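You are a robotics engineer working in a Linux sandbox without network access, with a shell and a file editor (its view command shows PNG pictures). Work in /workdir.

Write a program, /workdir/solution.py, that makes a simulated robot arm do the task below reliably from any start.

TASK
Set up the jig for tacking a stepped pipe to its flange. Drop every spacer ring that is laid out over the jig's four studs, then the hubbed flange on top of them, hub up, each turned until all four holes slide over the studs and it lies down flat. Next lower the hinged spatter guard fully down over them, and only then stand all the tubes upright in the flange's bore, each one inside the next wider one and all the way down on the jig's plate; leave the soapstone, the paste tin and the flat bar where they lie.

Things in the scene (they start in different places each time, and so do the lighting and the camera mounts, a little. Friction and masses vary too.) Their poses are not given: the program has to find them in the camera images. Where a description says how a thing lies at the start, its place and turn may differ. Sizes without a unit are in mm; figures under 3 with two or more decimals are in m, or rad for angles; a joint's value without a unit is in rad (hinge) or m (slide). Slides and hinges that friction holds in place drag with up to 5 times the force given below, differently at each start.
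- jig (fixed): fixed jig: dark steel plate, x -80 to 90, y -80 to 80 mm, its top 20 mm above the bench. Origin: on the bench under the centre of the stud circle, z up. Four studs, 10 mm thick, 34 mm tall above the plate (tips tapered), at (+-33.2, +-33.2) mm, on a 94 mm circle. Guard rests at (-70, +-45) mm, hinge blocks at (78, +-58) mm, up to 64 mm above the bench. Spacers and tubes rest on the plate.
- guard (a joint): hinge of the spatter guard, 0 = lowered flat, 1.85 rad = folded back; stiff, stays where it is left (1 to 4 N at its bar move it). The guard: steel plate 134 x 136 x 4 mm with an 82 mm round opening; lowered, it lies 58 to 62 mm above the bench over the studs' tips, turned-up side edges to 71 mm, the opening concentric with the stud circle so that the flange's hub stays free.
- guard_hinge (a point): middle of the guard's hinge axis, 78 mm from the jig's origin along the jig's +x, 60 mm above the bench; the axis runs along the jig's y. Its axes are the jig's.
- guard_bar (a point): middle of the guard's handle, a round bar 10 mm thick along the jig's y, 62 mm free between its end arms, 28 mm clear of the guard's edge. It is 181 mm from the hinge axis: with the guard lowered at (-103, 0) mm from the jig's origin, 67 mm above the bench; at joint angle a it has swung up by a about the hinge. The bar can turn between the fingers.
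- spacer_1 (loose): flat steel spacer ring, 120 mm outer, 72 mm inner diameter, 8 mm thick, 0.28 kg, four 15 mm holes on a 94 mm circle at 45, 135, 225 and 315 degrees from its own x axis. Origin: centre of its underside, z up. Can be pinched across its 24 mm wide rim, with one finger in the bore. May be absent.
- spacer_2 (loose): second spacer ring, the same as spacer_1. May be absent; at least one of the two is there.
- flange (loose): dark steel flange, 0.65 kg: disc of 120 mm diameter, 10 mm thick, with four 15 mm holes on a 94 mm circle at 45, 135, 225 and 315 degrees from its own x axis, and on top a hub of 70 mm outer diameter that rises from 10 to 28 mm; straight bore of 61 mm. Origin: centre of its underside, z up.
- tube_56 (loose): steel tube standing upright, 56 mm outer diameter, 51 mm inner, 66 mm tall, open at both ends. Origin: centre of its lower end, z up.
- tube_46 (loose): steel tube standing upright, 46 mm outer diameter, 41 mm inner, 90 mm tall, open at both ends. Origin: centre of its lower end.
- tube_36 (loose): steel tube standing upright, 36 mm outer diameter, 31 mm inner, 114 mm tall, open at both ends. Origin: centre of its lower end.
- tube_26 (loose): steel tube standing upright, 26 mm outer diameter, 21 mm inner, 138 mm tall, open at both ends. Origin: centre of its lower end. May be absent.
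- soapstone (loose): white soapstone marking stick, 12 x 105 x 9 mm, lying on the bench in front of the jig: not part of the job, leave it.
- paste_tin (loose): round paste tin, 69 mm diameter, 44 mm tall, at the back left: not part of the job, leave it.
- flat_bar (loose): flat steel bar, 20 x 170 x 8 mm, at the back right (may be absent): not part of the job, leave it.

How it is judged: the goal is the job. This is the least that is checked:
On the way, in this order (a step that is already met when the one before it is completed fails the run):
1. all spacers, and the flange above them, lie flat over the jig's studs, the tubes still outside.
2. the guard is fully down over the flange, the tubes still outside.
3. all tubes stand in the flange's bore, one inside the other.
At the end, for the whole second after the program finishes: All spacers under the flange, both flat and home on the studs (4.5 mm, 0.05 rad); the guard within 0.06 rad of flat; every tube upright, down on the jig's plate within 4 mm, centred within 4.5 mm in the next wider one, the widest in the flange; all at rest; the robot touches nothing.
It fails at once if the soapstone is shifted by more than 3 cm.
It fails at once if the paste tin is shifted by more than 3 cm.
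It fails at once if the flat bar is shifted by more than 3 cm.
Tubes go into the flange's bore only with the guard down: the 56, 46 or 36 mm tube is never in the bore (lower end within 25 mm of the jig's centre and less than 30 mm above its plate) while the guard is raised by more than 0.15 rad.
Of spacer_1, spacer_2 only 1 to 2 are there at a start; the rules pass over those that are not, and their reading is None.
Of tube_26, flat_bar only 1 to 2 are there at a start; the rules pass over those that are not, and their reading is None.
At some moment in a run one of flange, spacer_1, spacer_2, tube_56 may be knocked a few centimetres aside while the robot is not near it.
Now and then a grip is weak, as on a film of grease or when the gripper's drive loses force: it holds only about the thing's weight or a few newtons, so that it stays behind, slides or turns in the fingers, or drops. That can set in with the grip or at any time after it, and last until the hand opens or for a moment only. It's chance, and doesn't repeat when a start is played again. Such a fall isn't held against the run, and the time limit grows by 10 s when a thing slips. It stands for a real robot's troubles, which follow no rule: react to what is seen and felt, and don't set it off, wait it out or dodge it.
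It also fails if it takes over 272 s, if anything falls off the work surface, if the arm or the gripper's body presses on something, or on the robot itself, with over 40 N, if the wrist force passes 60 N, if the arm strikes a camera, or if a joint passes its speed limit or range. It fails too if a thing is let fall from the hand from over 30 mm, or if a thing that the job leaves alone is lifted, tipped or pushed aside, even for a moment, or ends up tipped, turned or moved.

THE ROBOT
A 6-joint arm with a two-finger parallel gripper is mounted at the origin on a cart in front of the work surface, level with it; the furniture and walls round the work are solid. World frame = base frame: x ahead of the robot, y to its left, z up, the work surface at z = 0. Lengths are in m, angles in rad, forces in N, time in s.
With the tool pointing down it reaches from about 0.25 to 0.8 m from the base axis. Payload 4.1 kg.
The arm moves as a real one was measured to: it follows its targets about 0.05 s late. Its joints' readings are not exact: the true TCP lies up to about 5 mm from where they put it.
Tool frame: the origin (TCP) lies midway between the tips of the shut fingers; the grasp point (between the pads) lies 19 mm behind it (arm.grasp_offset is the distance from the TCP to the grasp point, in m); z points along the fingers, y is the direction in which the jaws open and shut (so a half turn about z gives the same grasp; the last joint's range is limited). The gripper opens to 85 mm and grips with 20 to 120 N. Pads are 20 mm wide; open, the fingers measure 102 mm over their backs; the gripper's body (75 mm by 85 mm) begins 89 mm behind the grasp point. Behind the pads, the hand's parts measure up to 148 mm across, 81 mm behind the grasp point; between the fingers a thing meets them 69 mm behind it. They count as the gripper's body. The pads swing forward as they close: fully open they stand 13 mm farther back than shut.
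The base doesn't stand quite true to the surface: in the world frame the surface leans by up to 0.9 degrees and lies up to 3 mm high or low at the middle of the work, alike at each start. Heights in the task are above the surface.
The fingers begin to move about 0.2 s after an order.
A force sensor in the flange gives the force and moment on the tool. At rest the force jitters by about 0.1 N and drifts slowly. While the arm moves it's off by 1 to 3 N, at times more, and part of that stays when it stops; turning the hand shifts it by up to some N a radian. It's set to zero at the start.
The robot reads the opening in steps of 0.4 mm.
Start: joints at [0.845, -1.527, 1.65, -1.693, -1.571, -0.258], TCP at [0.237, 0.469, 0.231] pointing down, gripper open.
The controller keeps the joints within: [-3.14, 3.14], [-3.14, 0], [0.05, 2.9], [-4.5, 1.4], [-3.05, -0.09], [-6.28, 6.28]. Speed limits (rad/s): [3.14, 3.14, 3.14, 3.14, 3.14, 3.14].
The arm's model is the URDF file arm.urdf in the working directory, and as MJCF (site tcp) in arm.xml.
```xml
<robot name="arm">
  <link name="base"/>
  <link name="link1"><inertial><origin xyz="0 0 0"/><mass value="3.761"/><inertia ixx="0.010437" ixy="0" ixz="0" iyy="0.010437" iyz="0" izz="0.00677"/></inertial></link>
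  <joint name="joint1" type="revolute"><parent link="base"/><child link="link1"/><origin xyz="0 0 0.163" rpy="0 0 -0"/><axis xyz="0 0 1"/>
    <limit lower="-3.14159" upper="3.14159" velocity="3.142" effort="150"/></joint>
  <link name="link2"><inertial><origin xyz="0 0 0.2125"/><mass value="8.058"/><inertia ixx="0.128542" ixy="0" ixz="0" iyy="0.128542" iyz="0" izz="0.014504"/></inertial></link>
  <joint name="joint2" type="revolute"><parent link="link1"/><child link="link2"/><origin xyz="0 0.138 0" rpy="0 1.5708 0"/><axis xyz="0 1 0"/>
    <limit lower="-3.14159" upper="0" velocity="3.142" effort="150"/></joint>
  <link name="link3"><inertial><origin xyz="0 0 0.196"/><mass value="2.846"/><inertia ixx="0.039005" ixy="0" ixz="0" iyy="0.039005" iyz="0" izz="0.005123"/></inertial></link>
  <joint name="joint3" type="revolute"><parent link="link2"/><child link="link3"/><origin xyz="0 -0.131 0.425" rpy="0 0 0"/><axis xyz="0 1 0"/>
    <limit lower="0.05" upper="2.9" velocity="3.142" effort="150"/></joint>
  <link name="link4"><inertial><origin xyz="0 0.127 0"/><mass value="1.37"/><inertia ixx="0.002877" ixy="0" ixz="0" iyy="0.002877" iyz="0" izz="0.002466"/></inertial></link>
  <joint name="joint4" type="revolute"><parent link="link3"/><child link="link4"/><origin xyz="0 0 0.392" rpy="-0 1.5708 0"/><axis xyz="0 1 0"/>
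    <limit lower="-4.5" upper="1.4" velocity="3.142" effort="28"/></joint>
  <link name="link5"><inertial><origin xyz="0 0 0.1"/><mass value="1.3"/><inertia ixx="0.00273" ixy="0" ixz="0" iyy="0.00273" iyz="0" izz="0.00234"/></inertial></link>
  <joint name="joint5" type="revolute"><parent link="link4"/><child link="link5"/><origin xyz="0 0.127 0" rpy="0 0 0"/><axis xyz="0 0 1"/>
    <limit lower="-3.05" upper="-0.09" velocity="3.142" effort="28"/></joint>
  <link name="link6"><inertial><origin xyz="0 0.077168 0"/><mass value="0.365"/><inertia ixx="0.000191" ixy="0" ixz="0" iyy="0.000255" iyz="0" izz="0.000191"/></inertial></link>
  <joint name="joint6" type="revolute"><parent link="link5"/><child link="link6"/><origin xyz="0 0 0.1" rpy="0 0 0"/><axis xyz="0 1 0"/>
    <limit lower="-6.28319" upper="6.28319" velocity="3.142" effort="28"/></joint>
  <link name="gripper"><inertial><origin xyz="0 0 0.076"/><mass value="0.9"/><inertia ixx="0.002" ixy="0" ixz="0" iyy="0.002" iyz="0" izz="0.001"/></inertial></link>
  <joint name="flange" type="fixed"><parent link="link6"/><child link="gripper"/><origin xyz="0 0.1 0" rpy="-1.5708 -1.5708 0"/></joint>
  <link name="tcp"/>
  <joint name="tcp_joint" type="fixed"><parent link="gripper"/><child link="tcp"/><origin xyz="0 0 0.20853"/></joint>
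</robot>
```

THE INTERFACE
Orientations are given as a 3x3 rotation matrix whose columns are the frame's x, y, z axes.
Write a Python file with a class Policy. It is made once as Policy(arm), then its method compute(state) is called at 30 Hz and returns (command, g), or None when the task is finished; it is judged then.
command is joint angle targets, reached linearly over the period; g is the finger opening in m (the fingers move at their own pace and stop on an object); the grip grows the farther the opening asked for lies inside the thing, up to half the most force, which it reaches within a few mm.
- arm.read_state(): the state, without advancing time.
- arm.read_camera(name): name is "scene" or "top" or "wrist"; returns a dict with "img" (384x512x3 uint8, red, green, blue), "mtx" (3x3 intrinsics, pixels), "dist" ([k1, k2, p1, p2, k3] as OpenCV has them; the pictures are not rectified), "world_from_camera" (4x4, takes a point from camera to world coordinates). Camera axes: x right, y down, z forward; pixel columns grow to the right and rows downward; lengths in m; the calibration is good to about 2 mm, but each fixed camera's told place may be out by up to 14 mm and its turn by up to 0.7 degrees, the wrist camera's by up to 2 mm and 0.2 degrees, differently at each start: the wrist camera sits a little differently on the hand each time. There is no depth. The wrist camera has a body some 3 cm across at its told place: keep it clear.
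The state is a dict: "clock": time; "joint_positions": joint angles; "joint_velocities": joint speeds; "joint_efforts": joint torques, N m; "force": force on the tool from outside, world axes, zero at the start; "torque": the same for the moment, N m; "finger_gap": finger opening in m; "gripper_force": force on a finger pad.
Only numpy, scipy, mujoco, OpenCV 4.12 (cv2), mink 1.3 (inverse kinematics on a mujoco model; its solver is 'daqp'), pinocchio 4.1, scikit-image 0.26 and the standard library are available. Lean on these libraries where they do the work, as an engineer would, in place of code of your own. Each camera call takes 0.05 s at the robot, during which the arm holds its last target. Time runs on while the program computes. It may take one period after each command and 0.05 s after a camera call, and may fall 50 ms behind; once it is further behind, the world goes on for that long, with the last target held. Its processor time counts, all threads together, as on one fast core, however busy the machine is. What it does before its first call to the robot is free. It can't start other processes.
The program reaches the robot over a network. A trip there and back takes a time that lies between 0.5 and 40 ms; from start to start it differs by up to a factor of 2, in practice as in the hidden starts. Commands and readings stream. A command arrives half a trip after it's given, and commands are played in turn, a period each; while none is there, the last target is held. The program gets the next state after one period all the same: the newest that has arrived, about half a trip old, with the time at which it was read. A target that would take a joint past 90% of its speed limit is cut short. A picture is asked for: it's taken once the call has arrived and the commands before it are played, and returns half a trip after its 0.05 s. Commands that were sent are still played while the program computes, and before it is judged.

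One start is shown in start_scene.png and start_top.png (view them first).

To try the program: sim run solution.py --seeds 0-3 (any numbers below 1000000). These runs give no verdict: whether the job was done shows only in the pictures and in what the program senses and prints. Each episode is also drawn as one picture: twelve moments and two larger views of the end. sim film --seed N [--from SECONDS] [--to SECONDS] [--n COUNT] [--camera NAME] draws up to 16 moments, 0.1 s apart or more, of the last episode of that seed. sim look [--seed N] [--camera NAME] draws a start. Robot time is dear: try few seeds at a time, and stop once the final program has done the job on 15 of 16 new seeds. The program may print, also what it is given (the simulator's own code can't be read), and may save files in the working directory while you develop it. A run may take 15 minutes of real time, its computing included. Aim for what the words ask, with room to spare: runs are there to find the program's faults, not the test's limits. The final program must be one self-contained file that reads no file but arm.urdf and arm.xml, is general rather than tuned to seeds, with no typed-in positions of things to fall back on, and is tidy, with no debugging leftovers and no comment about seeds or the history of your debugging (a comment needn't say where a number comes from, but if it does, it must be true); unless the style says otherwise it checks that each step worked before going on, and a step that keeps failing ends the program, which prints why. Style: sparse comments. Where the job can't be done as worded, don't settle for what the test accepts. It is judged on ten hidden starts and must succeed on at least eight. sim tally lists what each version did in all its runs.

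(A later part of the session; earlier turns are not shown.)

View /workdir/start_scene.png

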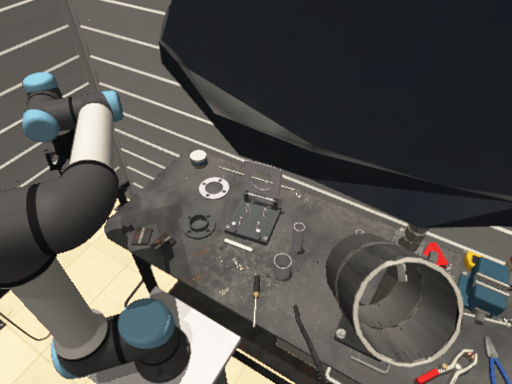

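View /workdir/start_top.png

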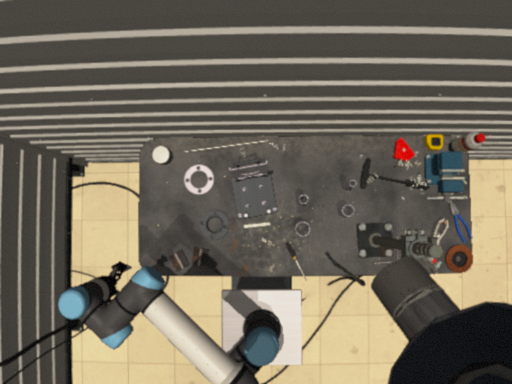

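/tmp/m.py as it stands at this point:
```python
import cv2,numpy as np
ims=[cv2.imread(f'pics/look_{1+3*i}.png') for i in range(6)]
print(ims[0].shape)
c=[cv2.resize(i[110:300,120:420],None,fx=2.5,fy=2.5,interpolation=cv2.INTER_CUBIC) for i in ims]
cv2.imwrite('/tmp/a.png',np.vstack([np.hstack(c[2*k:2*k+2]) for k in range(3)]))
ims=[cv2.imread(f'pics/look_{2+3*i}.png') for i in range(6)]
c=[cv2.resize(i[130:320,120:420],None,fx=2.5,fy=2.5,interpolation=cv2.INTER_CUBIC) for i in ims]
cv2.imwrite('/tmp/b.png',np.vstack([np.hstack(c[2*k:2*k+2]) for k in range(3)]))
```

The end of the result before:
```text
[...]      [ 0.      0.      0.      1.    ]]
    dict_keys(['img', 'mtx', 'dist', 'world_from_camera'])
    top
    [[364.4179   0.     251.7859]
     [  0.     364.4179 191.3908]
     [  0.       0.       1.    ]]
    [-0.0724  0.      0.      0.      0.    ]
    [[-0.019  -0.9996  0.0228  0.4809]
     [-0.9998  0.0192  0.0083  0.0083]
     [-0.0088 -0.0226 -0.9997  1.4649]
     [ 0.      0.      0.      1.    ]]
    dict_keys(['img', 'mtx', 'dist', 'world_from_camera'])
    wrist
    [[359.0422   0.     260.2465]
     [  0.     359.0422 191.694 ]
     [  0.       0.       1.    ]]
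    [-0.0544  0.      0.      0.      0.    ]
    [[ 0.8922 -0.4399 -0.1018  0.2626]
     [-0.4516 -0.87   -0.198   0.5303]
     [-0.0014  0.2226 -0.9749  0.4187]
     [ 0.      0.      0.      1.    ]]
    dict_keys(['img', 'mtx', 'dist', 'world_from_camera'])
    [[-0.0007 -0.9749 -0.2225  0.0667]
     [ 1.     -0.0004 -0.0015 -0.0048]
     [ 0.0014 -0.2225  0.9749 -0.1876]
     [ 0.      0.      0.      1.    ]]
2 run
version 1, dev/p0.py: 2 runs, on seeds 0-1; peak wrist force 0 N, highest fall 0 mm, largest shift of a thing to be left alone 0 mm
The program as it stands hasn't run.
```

```bash
cd /workdir; cat > /tmp/m.py <<E
import cv2,numpy as np,pickle
o=pickle.load(open('dev/c0.pkl','rb'))
ims=[]
for n in ['scene','top']:
    im=cv2.resize(o[n]['img'][:,:,::-1],None,fx=2,fy=2,interpolation=cv2.INTER_CUBIC)
    im=(255*(im/255.)**0.7).astype(np.uint8)
    ims.append(im)
cv2.imwrite('/tmp/a.png',np.vstack(ims))
E
python /tmp/m.py
```

View /tmp/a.png

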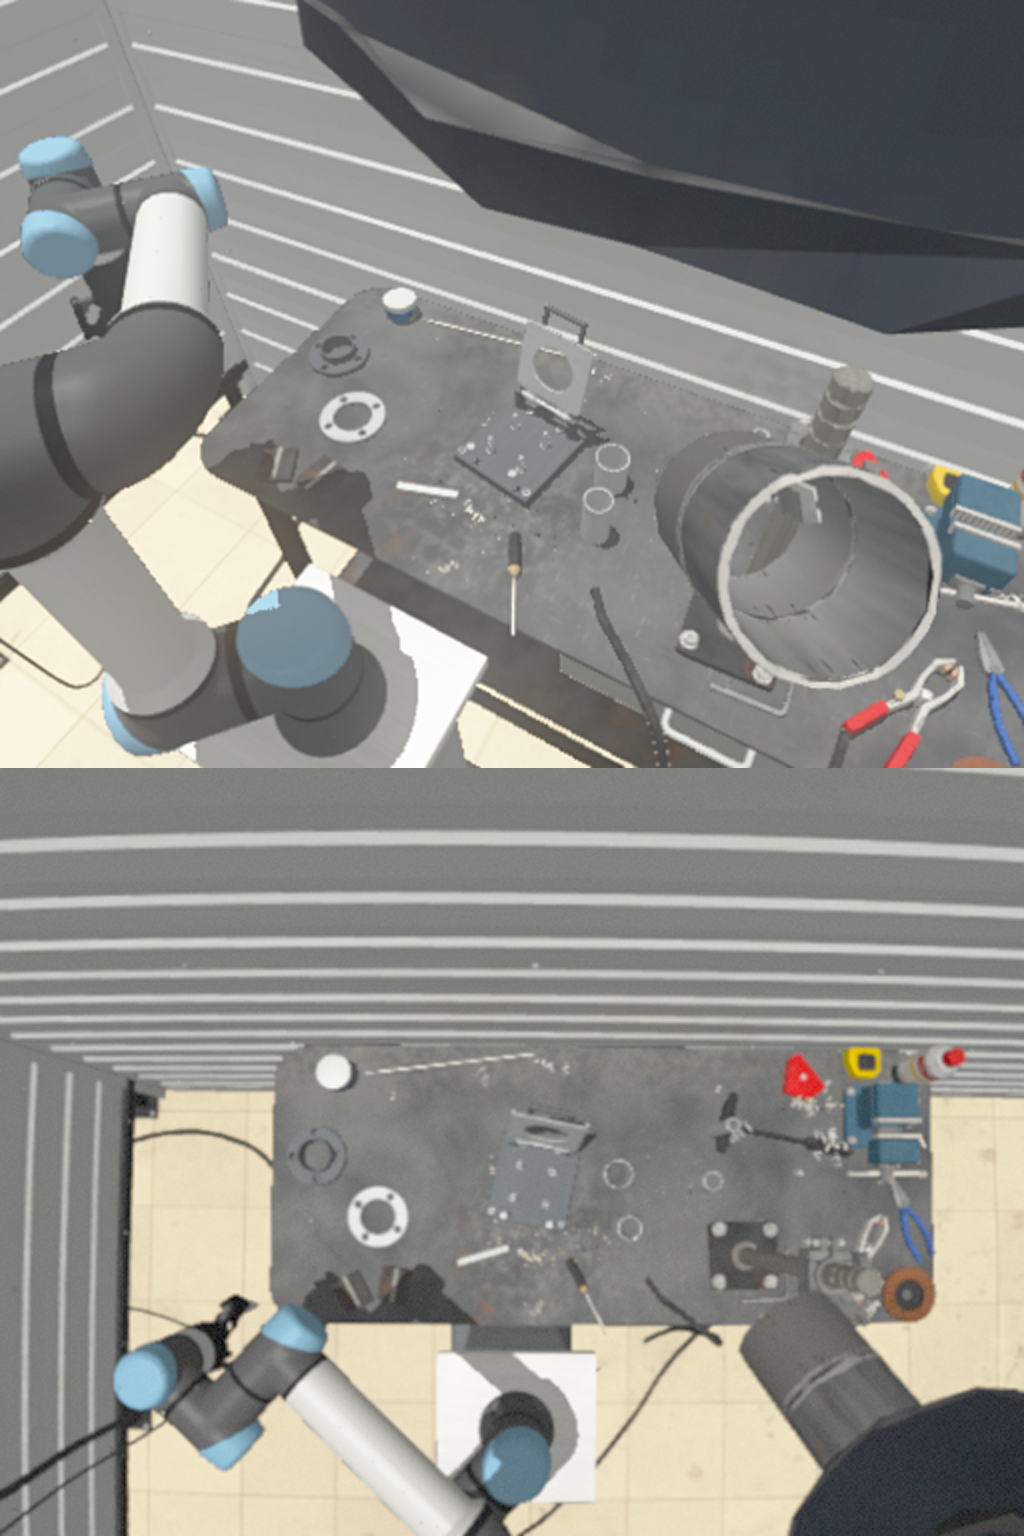

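```bash
cd /workdir; cat > /tmp/m.py <<E
import cv2,numpy as np,pickle
np.set_printoptions(precision=3,suppress=True)
o=pickle.load(open('dev/c0.pkl','rb'))
def ray(n,u,v):
    c=o[n];p=cv2.undistortPoints(np.array([[[u/2,v/2]]],float),c['mtx'],np.array(c['dist']))[0,0]
    T=np.array(c['world_from_camera']);return T[:3,3],T[:3,:3]@np.r_[p,1]
def tri(s,t):
    a,d=ray('scene',*s);b,e=ray('top',t[0],t[1]-768)
    k=np.linalg.lstsq(np.c_[d,-e],b-a,rcond=None)[0];return a+k[0]*d,b+k[1]*e
def pl(t,z):
    b,e=ray('top',t[0],t[1]-768);return b+e*(z-b[2])/e[2]
print('post top',tri((852,378),(868,1280)))
print('post base',pl((745,1255),0.02),pl((710,1222),0.01))
print('pipe low end',tri((735,505),(785,1335)))
print('pipe weld',tri((765,530),(830,1395)))
print('bench back',pl((600,1047),0),pl((275,1200),0),pl((500,1322),0),'hammer',pl((728,1100),.02),pl((722,1148),.02))
print('bar',tri((565,318),(552,1112)))
print('tin',pl((334,1072),.044))
print('blocks',pl((345,1285),.01),pl((392,1280),.01),'screwdr',pl((572,1265),.01))
E
python /tmp/m.py
```

```text
post top (array([ 0.362, -0.469,  0.508]), array([ 0.361, -0.465,  0.506]))
post base [ 0.349 -0.454  0.02 ] [ 0.415 -0.387  0.01 ]
pipe low end (array([ 0.267, -0.407,  0.384]), array([ 0.263, -0.397,  0.381]))
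pipe weld (array([ 0.197, -0.438,  0.461]), array([ 0.194, -0.432,  0.459]))
bench back [ 0.772 -0.169  0.   ] [0.461 0.496 0.   ] [0.215 0.037 0.   ] hammer [ 0.66  -0.424  0.02 ] [ 0.563 -0.41   0.02 ]
bar (array([ 0.617, -0.058,  0.226]), array([ 0.616, -0.057,  0.226]))
tin [0.716 0.365 0.044]
blocks [0.29  0.348 0.01 ] [0.301 0.253 0.01 ] screwdr [ 0.33  -0.108  0.01 ]
```

```bash
cd /workdir; cat >> /tmp/m.py <<E
from scipy.optimize import least_squares
def dist_ray_axis(r,a,u):
    n=np.cross(r[1],u);return abs((r[0]-a)@n)/np.linalg.norm(n)
def dist_ray_circle(r,c,u,R):
    p=r[0]+r[1]*((c-r[0])@u)/(r[1]@u);return np.linalg.norm(p-c)-R
def f(x):
    a,b,R=x[:3],x[3:6],x[6];u=(b-a)/np.linalg.norm(b-a)
    e=[dist_ray_circle(ray('scene',*p),b,u,R) for p in [(719,575),(830,464),(942,570),(830,689),(750,497),(912,650)]]
    e+=[dist_ray_circle(ray('scene',*p),a,u,R) for p in [(655,500),(668,460),(700,438),(660,530)]]
    e+=[dist_ray_circle(ray('top',p[0],p[1]-768),a,u,R) for p in [(741,1350),(765,1315),(800,1295),(820,1293)]]
    e+=[dist_ray_axis(ray('top',p[0],p[1]-768),a,u)-R for p in [(742,1352),(825,1468),(830,1297),(918,1405)]]
    return e
r=least_squares(f,[.26,-.4,.38,.1,-.47,.55,.07]);print(r.x,np.array(r.fun))
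E
python /tmp/m.py | tail -3; for s in $(seq 6 25); do sim look --seed $s --camera top; done | tail -1
cat > /tmp/m2.py <<E
import cv2,numpy as np
ims=[cv2.imread(f'pics/look_{19+i}.png') for i in range(20)]
c=[cv2.resize(i[125:265,130:400],None,fx=1.7,fy=1.7,interpolation=cv2.INTER_CUBIC) for i in ims]
cv2.imwrite('/tmp/a.png',cv2.convertScaleAbs(np.vstack([np.hstack(c[4*k:4*k+4]) for k in range(5)]),alpha=1.5))
E
python /tmp/m2.py
```

View /tmp/a.png

```text
blocks [0.29  0.348 0.01 ] [0.301 0.253 0.01 ] screwdr [ 0.33  -0.108  0.01 ]
[ 0.273 -0.402  0.375  0.117 -0.484  0.551  0.077] [-0.001  0.001 -0.     0.001  0.001 -0.     0.001  0.002 -0.002  0.
  0.002 -0.    -0.    -0.    -0.001 -0.003  0.003 -0.002]
picture: /workdir/pics/look_38.png
```

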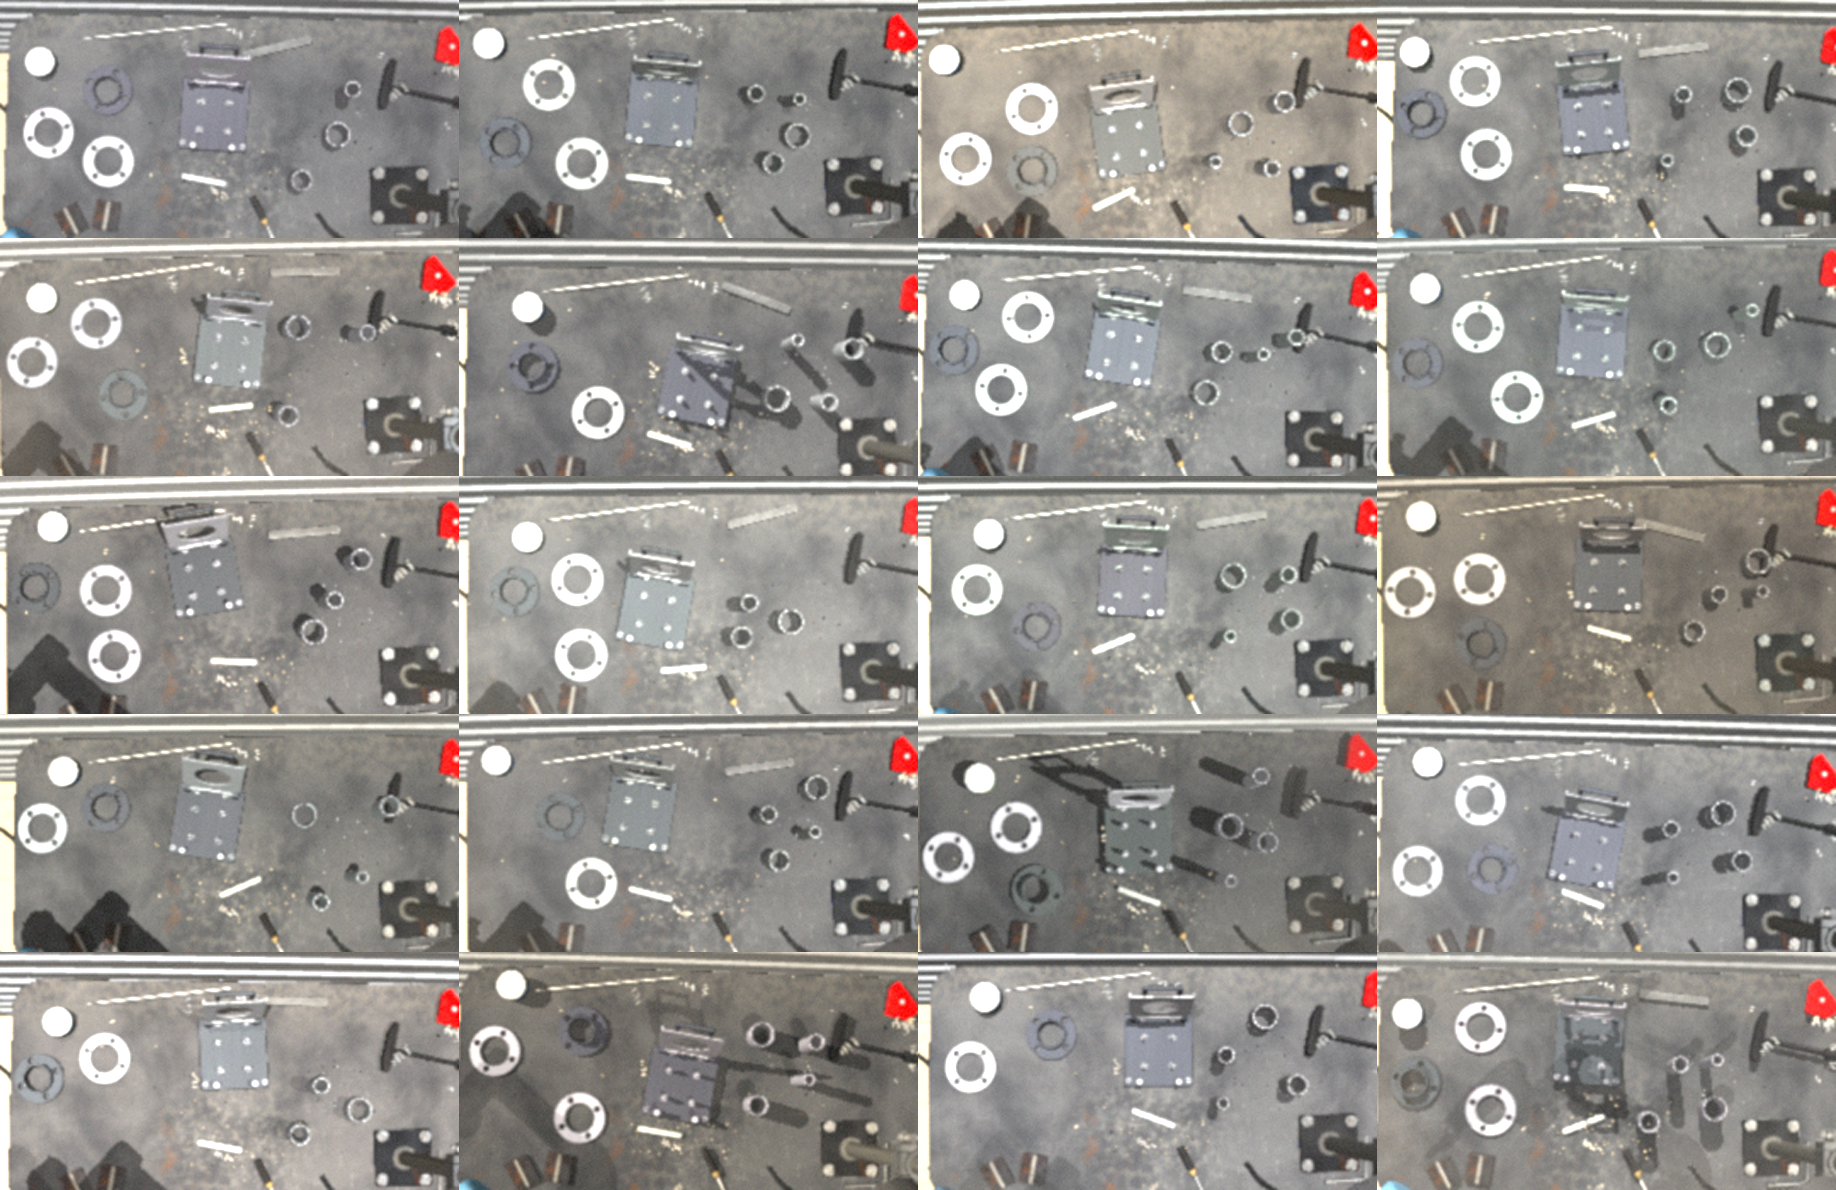

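```bash
cd /workdir; cat > /tmp/cl.py <<E
import numpy as np,mujoco,mink
from scipy.spatial.transform import Rotation as Ro
m=mujoco.MjModel.from_xml_path('arm.xml');cf=mink.Configuration(m)
t=mink.FrameTask('tcp','site',1,1)
def ik(p,R):
    cf.update(np.array([-.6,-1.4,1.8,-1.9,-1.57,-1.]))
    t.set_target(mink.SE3.from_rotation_and_translation(mink.SO3.from_matrix(R),np.array(p)))
    for i in range(30):cf.integrate_inplace(mink.solve_ik(cf,[t],1,'daqp',1e-6)*.5,1)
def dcyl(P,a,b,R):
    a=np.array(a);b=np.array(b);L=np.linalg.norm(b-a);u=(b-a)/L;s=(P-a)@u;r=np.linalg.norm(P-a-s[:,None]*u,axis=1)-R
    e=np.maximum(-s,s-L);return np.hypot(np.maximum(r,0),np.maximum(e,0))+np.minimum(np.maximum(r,e),0)
def clr():
    d=cf.data;o=[]
    for b,p,q,r in [(3,(0,0,0),(0,0,.39),.04),(3,(0,-.01,0),(0,.14,0),.058),(4,(0,-.02,0),(0,.12,0),.042),(5,(0,0,-.02),(0,0,.1),.042)]:
        P=d.xpos[b]+np.linspace(p,q,20)@d.xmat[b].reshape(3,3).T
        o.append(min(dcyl(P,(.273,-.402,.375),(.117,-.484,.551),.077).min(),dcyl(P,(.35,-.455,0),(.361,-.467,.51),.03).min())-r)
    return min(o)
R0=np.diag([1.,-1,-1])
for z,tilt in [(.05,0),(.12,0),(.2,0),(.05,15),(.12,15),(.2,15)]:
    print(z,tilt)
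    for x in [.38,.42,.46,.5,.55,.6,.66]:
        row=[]
        for y in [-.15,-.2,-.24,-.28,-.32,-.36]:
            ik([x,y,z],Ro.from_euler('x',-tilt,degrees=True).as_matrix()@R0);row.append(int(clr()*1000))
        print(x,row)
E
python /tmp/cl.py
```

```text
0.05 0
0.38 [99, 67, 41, 15, -10, -36]
0.42 [84, 50, 22, -4, -26, -36]
0.46 [83, 49, 25, 7, -5, -27]
0.5 [94, 63, 43, 30, 6, -15]
0.55 [119, 92, 71, 47, 25, 0]
0.6 [141, 112, 89, 67, 45, 20]
0.66 [159, 131, 110, 89, 69, 50]
0.12 0
0.38 [102, 71, 45, 17, -11, -41]
0.42 [84, 51, 25, -2, -31, -61]
0.46 [78, 43, 14, -12, -38, -61]
0.5 [85, 50, 23, -2, -25, -41]
0.55 [107, 75, 52, 31, 15, 1]
0.6 [140, 111, 91, 72, 46, 20]
0.66 [166, 139, 118, 97, 77, 58]
0.2 0
0.38 [125, 94, 67, 40, 11, -17]
0.42 [114, 83, 57, 31, 5, -18]
0.46 [110, 80, 56, 32, 11, -7]
0.5 [113, 84, 63, 43, 26, 13]
0.55 [129, 101, 82, 66, 34, 3]
0.6 [157, 131, 104, 75, 46, 20]
0.66 [185, 159, 133, 108, 86, 68]
0.05 15
0.38 [150, 121, 98, 73, 48, 23]
0.42 [142, 110, 85, 59, 35, 12]
0.46 [143, 110, 85, 62, 42, 28]
0.5 [154, 121, 98, 77, 60, 37]
0.55 [176, 145, 122, 97, 74, 50]
0.6 [189, 159, 135, 112, 90, 67]
0.66 [202, 174, 152, 131, 109, 89]
0.12 15
0.38 [145, 115, 90, 65, 39, 11]
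0.42 [133, 100, 73, 44, 16, -12]
0.46 [132, 97, 68, 39, 10, -16]
0.5 [141, 105, 77, 50, 24, 3]
0.55 [162, 128, 101, 77, 55, 37]
0.6 [192, 159, 135, 113, 91, 68]
0.66 [208, 180, 158, 135, 114, 93]
0.2 15
0.38 [163, 133, 108, 82, 55, 27]
0.42 [152, 121, 95, 69, 42, 15]
0.46 [149, 116, 90, 64, 39, 14]
0.5 [155, 120, 94, 68, 45, 23]
0.55 [173, 139, 113, 89, 67, 48]
0.6 [200, 168, 143, 121, 102, 74]
0.66 [222, 195, 173, 152, 131, 108]
```

```bash
cd /workdir; mkdir -p dev/d; cat > dev/p1.py <<'E'
import numpy as np, mujoco, mink, pickle, time
from scipy.spatial.transform import Rotation as Ro
def pose(p,yaw):
    T=np.eye(4);T[:3,:3]=Ro.from_euler('z',yaw).as_matrix()@np.diag([1.,-1,-1]);T[:3,3]=p;return T
class Policy:
    def __init__(s,arm):
        s.arm=arm;s.m=mujoco.MjModel.from_xml_path('arm.xml');s.cf=mink.Configuration(s.m);s.t=mink.FrameTask('tcp','site',1,1);s.gen=s.run();s.g=.085
    def ik(s,T):
        s.t.set_target(mink.SE3.from_matrix(T))
        for i in range(3):s.cf.integrate_inplace(mink.solve_ik(s.cf,[s.t],1,'daqp',1e-9),1)
        return s.cf.q.copy()
    def move(s,p,yaw):
        p=np.array(p);n=int(30*max(.5,np.linalg.norm(p-s.p)/.25,abs(yaw-s.yaw)/1.2))
        for i in range(1,n+1):
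            u=i/n;u=u**3*(10-15*u+6*u*u);s.q=s.ik(pose(s.p+u*(p-s.p),s.yaw+u*(yaw-s.yaw)));yield
        s.p,s.yaw=p,yaw
        for i in range(8):yield
    def run(s):
        s.cf.update(s.st['joint_positions']);s.p=s.cf.data.site_xpos[0].copy();s.yaw=1.103;s.q=s.cf.q.copy()
        o=[s.arm.read_camera('top'),s.arm.read_camera('scene')]
        for p,y in [((.4,.35,.29),.5),((.54,.28,.29),0),((.54,.0,.29),0),((.54,-.2,.29),0),((.46,-.2,.20),0),((.44,0,.14),0),((.46,0.02,.14),1.57),((.48,0.0,.14),3.14),((.5,.28,.12),3.14)]:
            yield from s.move(p,y)
            c=s.arm.read_camera('wrist');c['q']=s.st['joint_positions'];o.append(c);print(s.st['clock'],s.st['force'].round(2),s.st['torque'].round(3),(s.q-c['q']).round(5))
        pickle.dump(o,open('dev/d/s%d.pkl'%(o[0]['world_from_camera'][0,3]*1e6),'wb'));print(int(o[0]['world_from_camera'][0,3]*1e6))
    def compute(s,st):
        s.st=st
        try:next(s.gen)
        except StopIteration:return None
        return s.q,s.g
E
time sim run dev/p1.py --seeds 11; for s in 20 25 3; do sim run dev/p1.py --seeds $s | tail -2 & done; wait
```

```text
seed 11: ran (12.81 s)
  peaks (forces smoothed over 0.04 s; joint_speed as a share of its limit): {'wrist_N': 3.22, 'joint_speed': 0.72}
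  printed:
    1.225 [-1.6   0.75  0.13] [ 0.002 -0.014  0.019] [ 5.e-05 -1.e-05  0.e+00 -1.e-05 -0.e+00  1.e-05]
    2.1583 [-1.86  1.42  0.48] [ 0.007 -0.005  0.022] [ 5.e-05 -6.e-05  2.e-05  0.e+00 -0.e+00  0.e+00]
    3.5917 [-1.6   1.97 -0.05] [-0.007 -0.     0.028] [ 3.e-05 -0.e+00 -0.e+00  0.e+00 -0.e+00 -0.e+00]
    4.725 [-1.54  1.56  0.09] [ 0.002 -0.002  0.011] [ 4.e-05 -2.e-05  0.e+00  0.e+00 -1.e-05  0.e+00]
    5.5667 [-2.2   1.37  0.16] [ 0.001 -0.008  0.018] [ 3.e-05  4.e-05 -1.e-05  0.e+00 -1.e-05  0.e+00]
    6.7333 [-1.95  1.92  0.12] [-0.005 -0.008  0.025] [-4.e-05  1.e-05 -1.e-05 -0.e+00 -0.e+00 -0.e+00]
    8.3667 [ 1.47 -0.48  0.54] [ 0.02   0.005 -0.006] [-1.e-05  0.e+00 -0.e+00  0.e+00  0.e+00  0.e+00]
    10.0 [2.38 3.64 0.69] [-0.011  0.019 -0.036] [-0.e+00  0.e+00  0.e+00  1.e-05  0.e+00  1.e-05]
    11.4333 [2.71 2.55 0.32] [-0.008  0.016 -0.023] [-3.e-05 -2.e-05  0.e+00  0.e+00  0.e+00  0.e+00]
    458186
seed 11 drawn, picture: /workdir/pics/film_3_11.png
1 run
seed 20 drawn, picture: /workdir/pics/film_5_20.png
1 run
seed 3 drawn, picture: /workdir/pics/film_4_3.png
1 run
seed 25 drawn, picture: /workdir/pics/film_6_25.png
1 run

real	1m30.002s
user	0m0.048s
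sys	0m0.042s
```

```bash
cd /workdir; ls dev/d; cat > /tmp/v.py <<E
import cv2,numpy as np,pickle,glob
for k,f in enumerate(sorted(glob.glob('dev/d/s*.pkl'))):
    o=pickle.load(open(f,'rb'))[2:]
    c=[i['img'][:,:,::-1] for i in o]
    cv2.imwrite(f'/tmp/v{k}.png',cv2.convertScaleAbs(np.vstack([np.hstack(c[3*k:3*k+3]) for k in range(3)]),alpha=1.4))
E
python /tmp/v.py
```

View /tmp/v0.png

View /tmp/v1.png

View /tmp/v2.png

View /tmp/v3.png

```text
s458186.pkl
s464775.pkl
s488636.pkl
s492041.pkl
```

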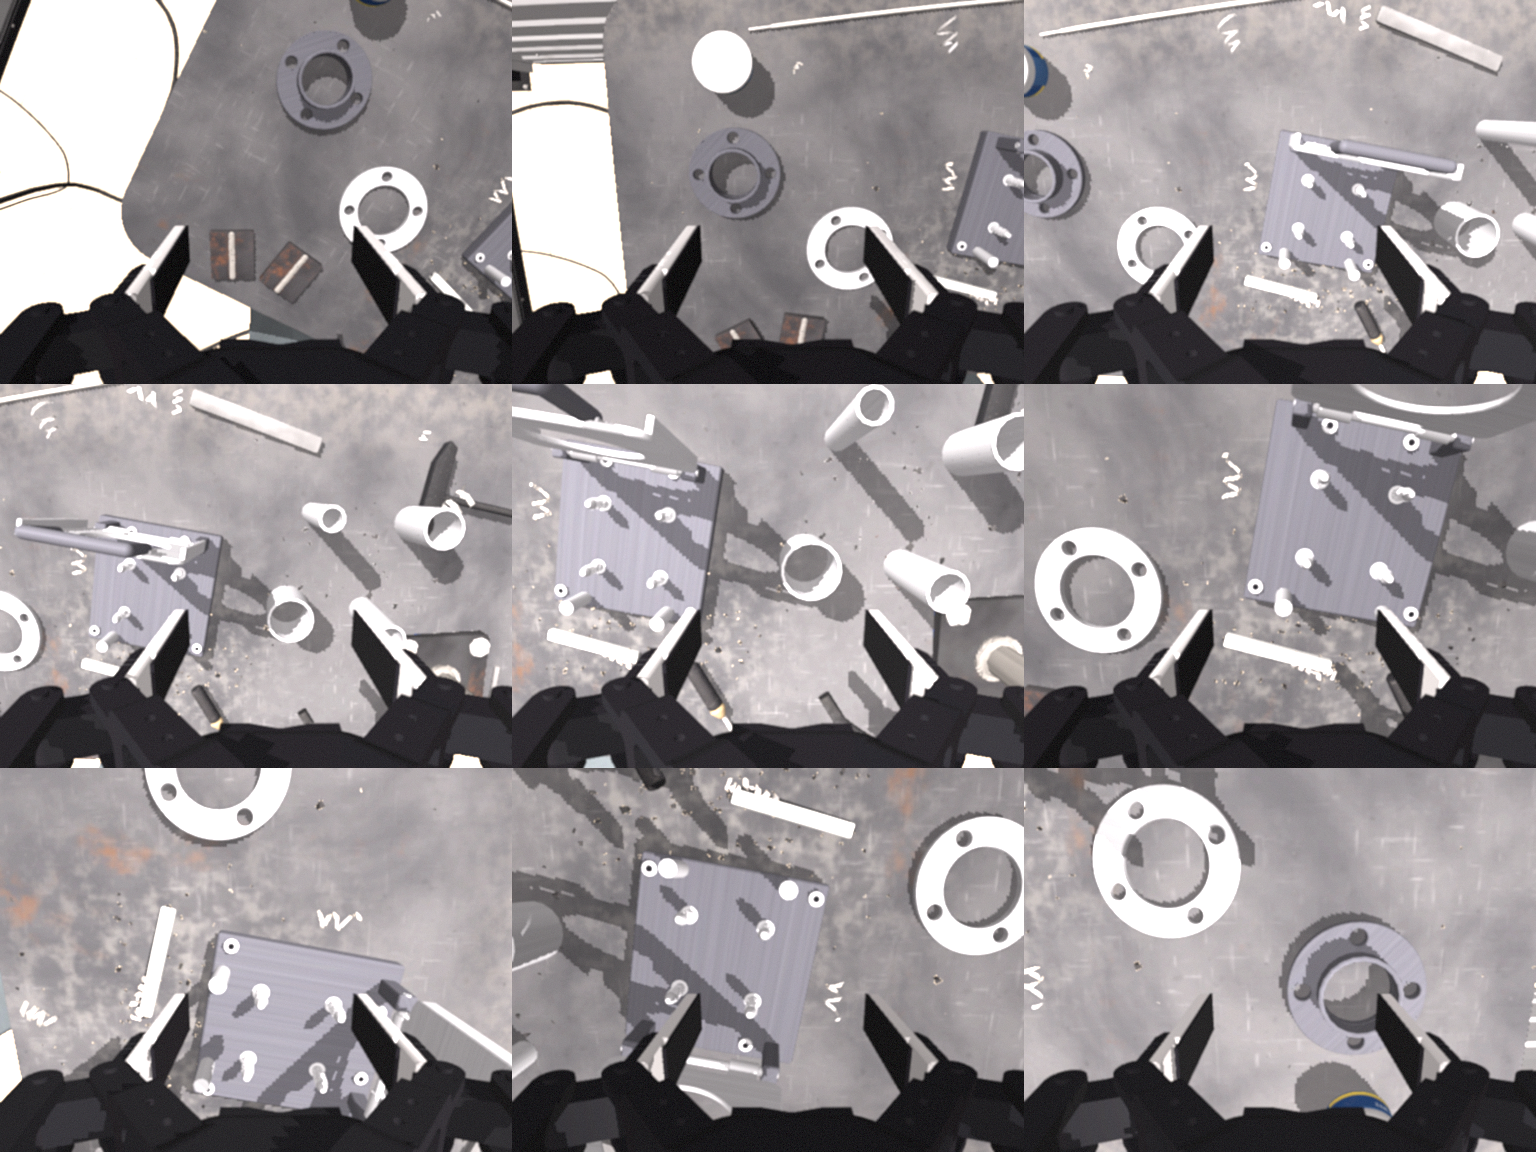

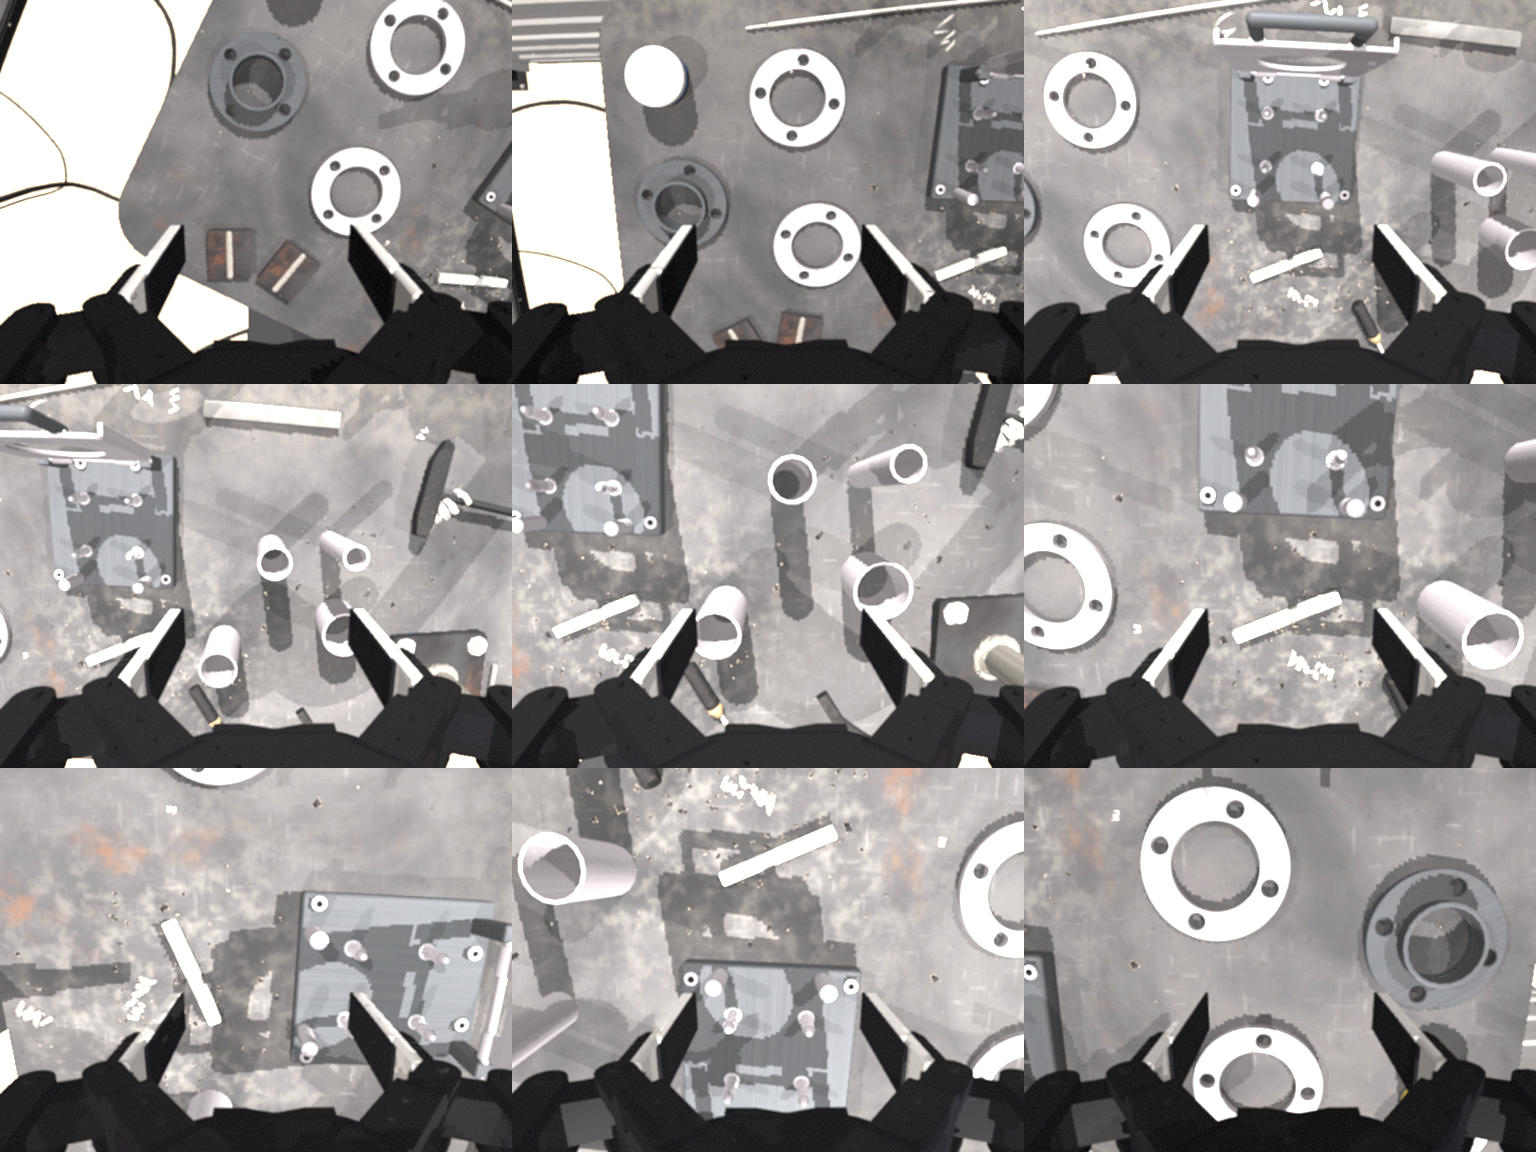

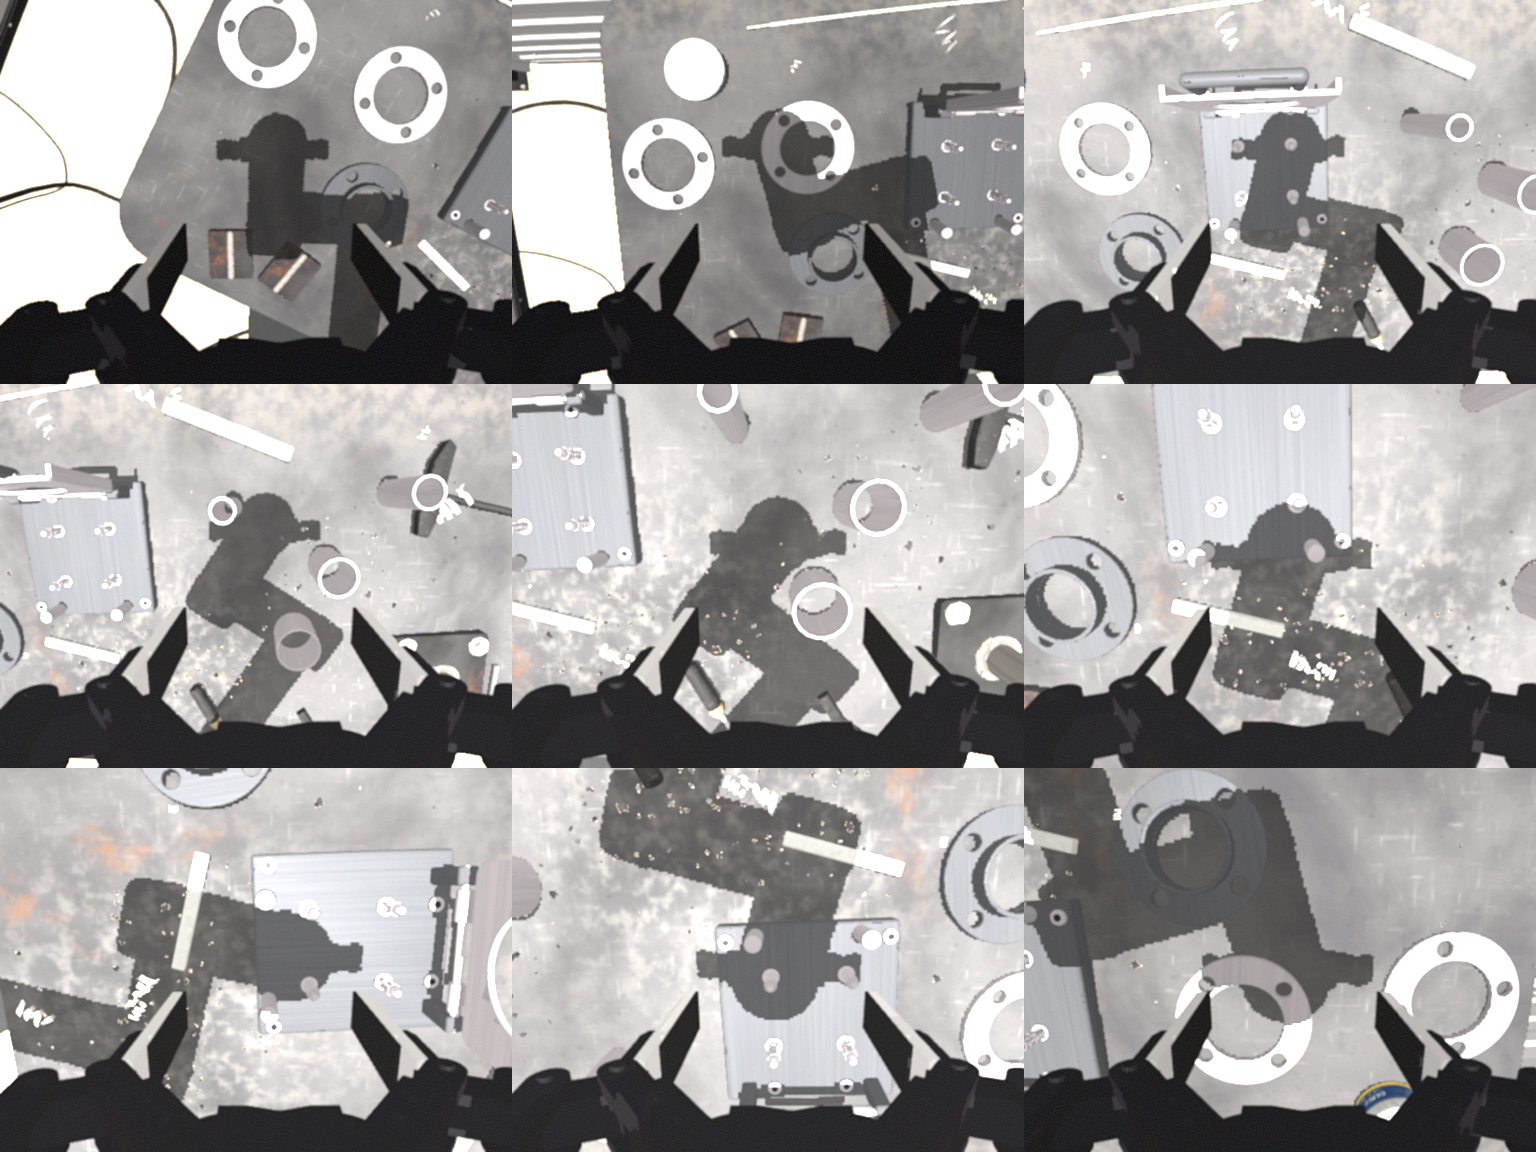

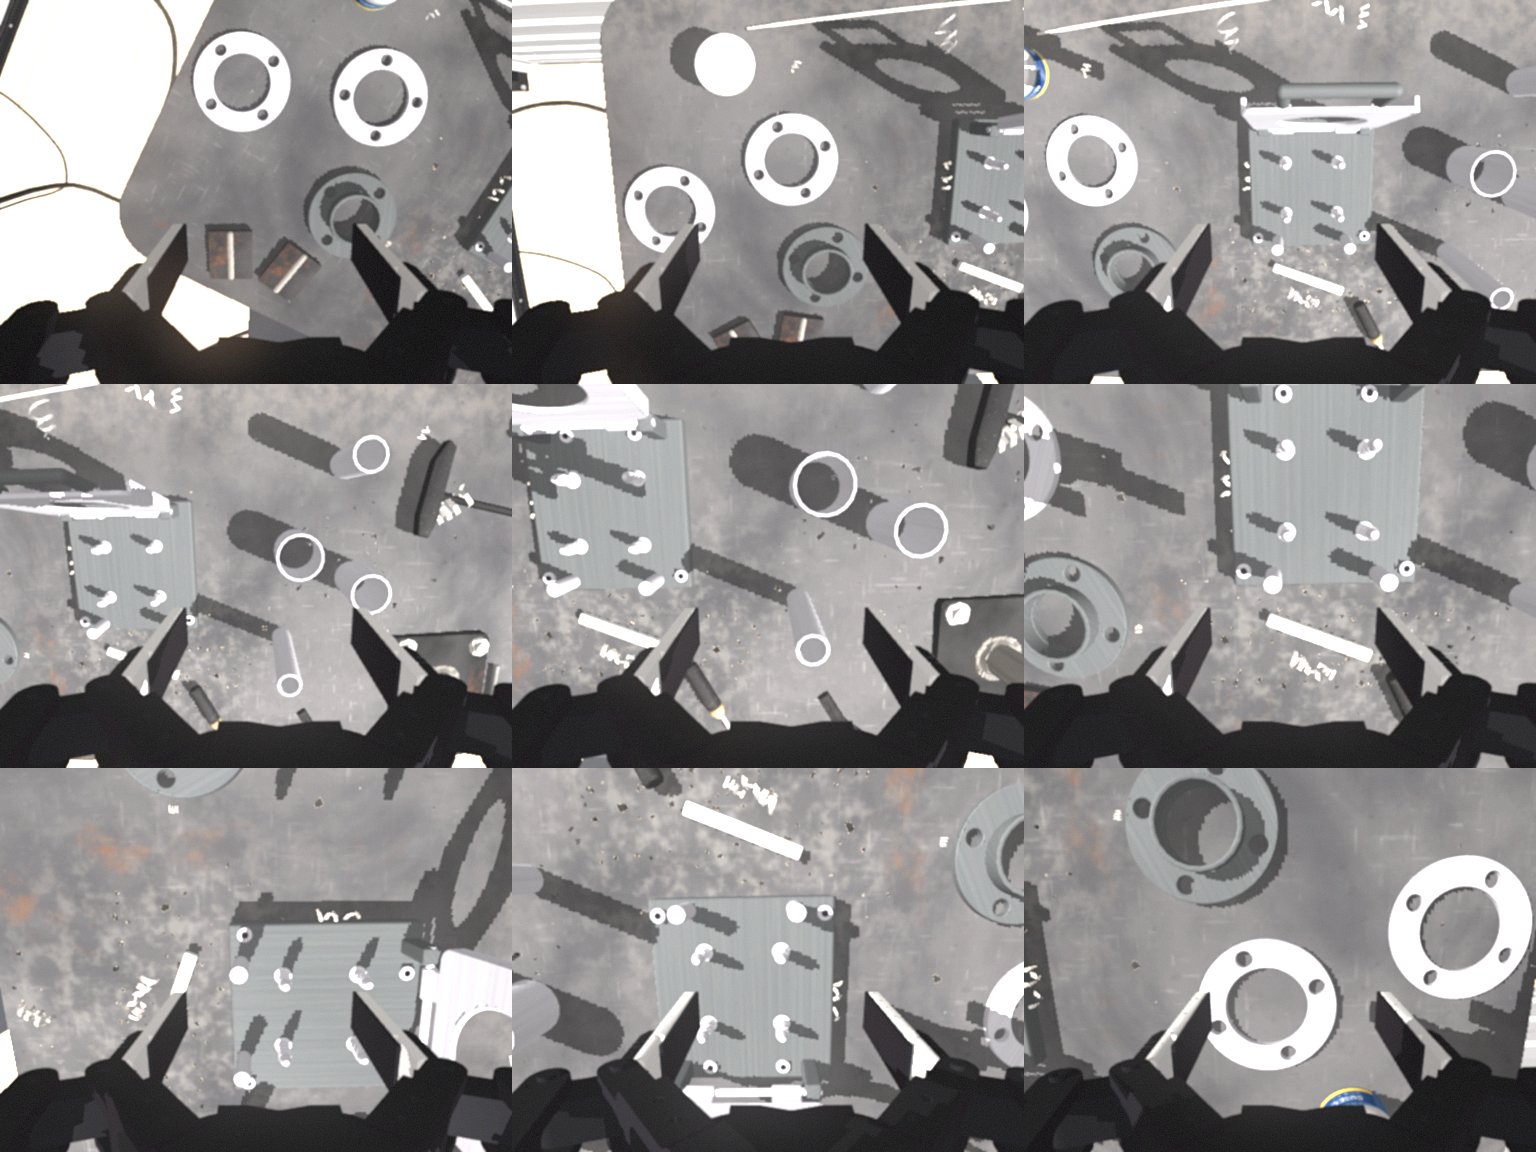

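```bash
cd /workdir; cat > /tmp/v.py <<E
import cv2,numpy as np,pickle,glob
F=[pickle.load(open(f,'rb'))[2:] for f in sorted(glob.glob('dev/d/s*.pkl'))]
def cr(k,i,x,y): return cv2.resize(F[k][i]['img'][y:y+240,x:x+260,::-1],None,fx=3,fy=3,interpolation=cv2.INTER_CUBIC)
cv2.imwrite('/tmp/a.png',np.vstack([np.hstack([cr(0,5,210,10),cr(1,6,250,100)]),np.hstack([cr(2,6,235,60),cr(3,5,180,0)])]))
E
python /tmp/v.py
```

View /tmp/a.png

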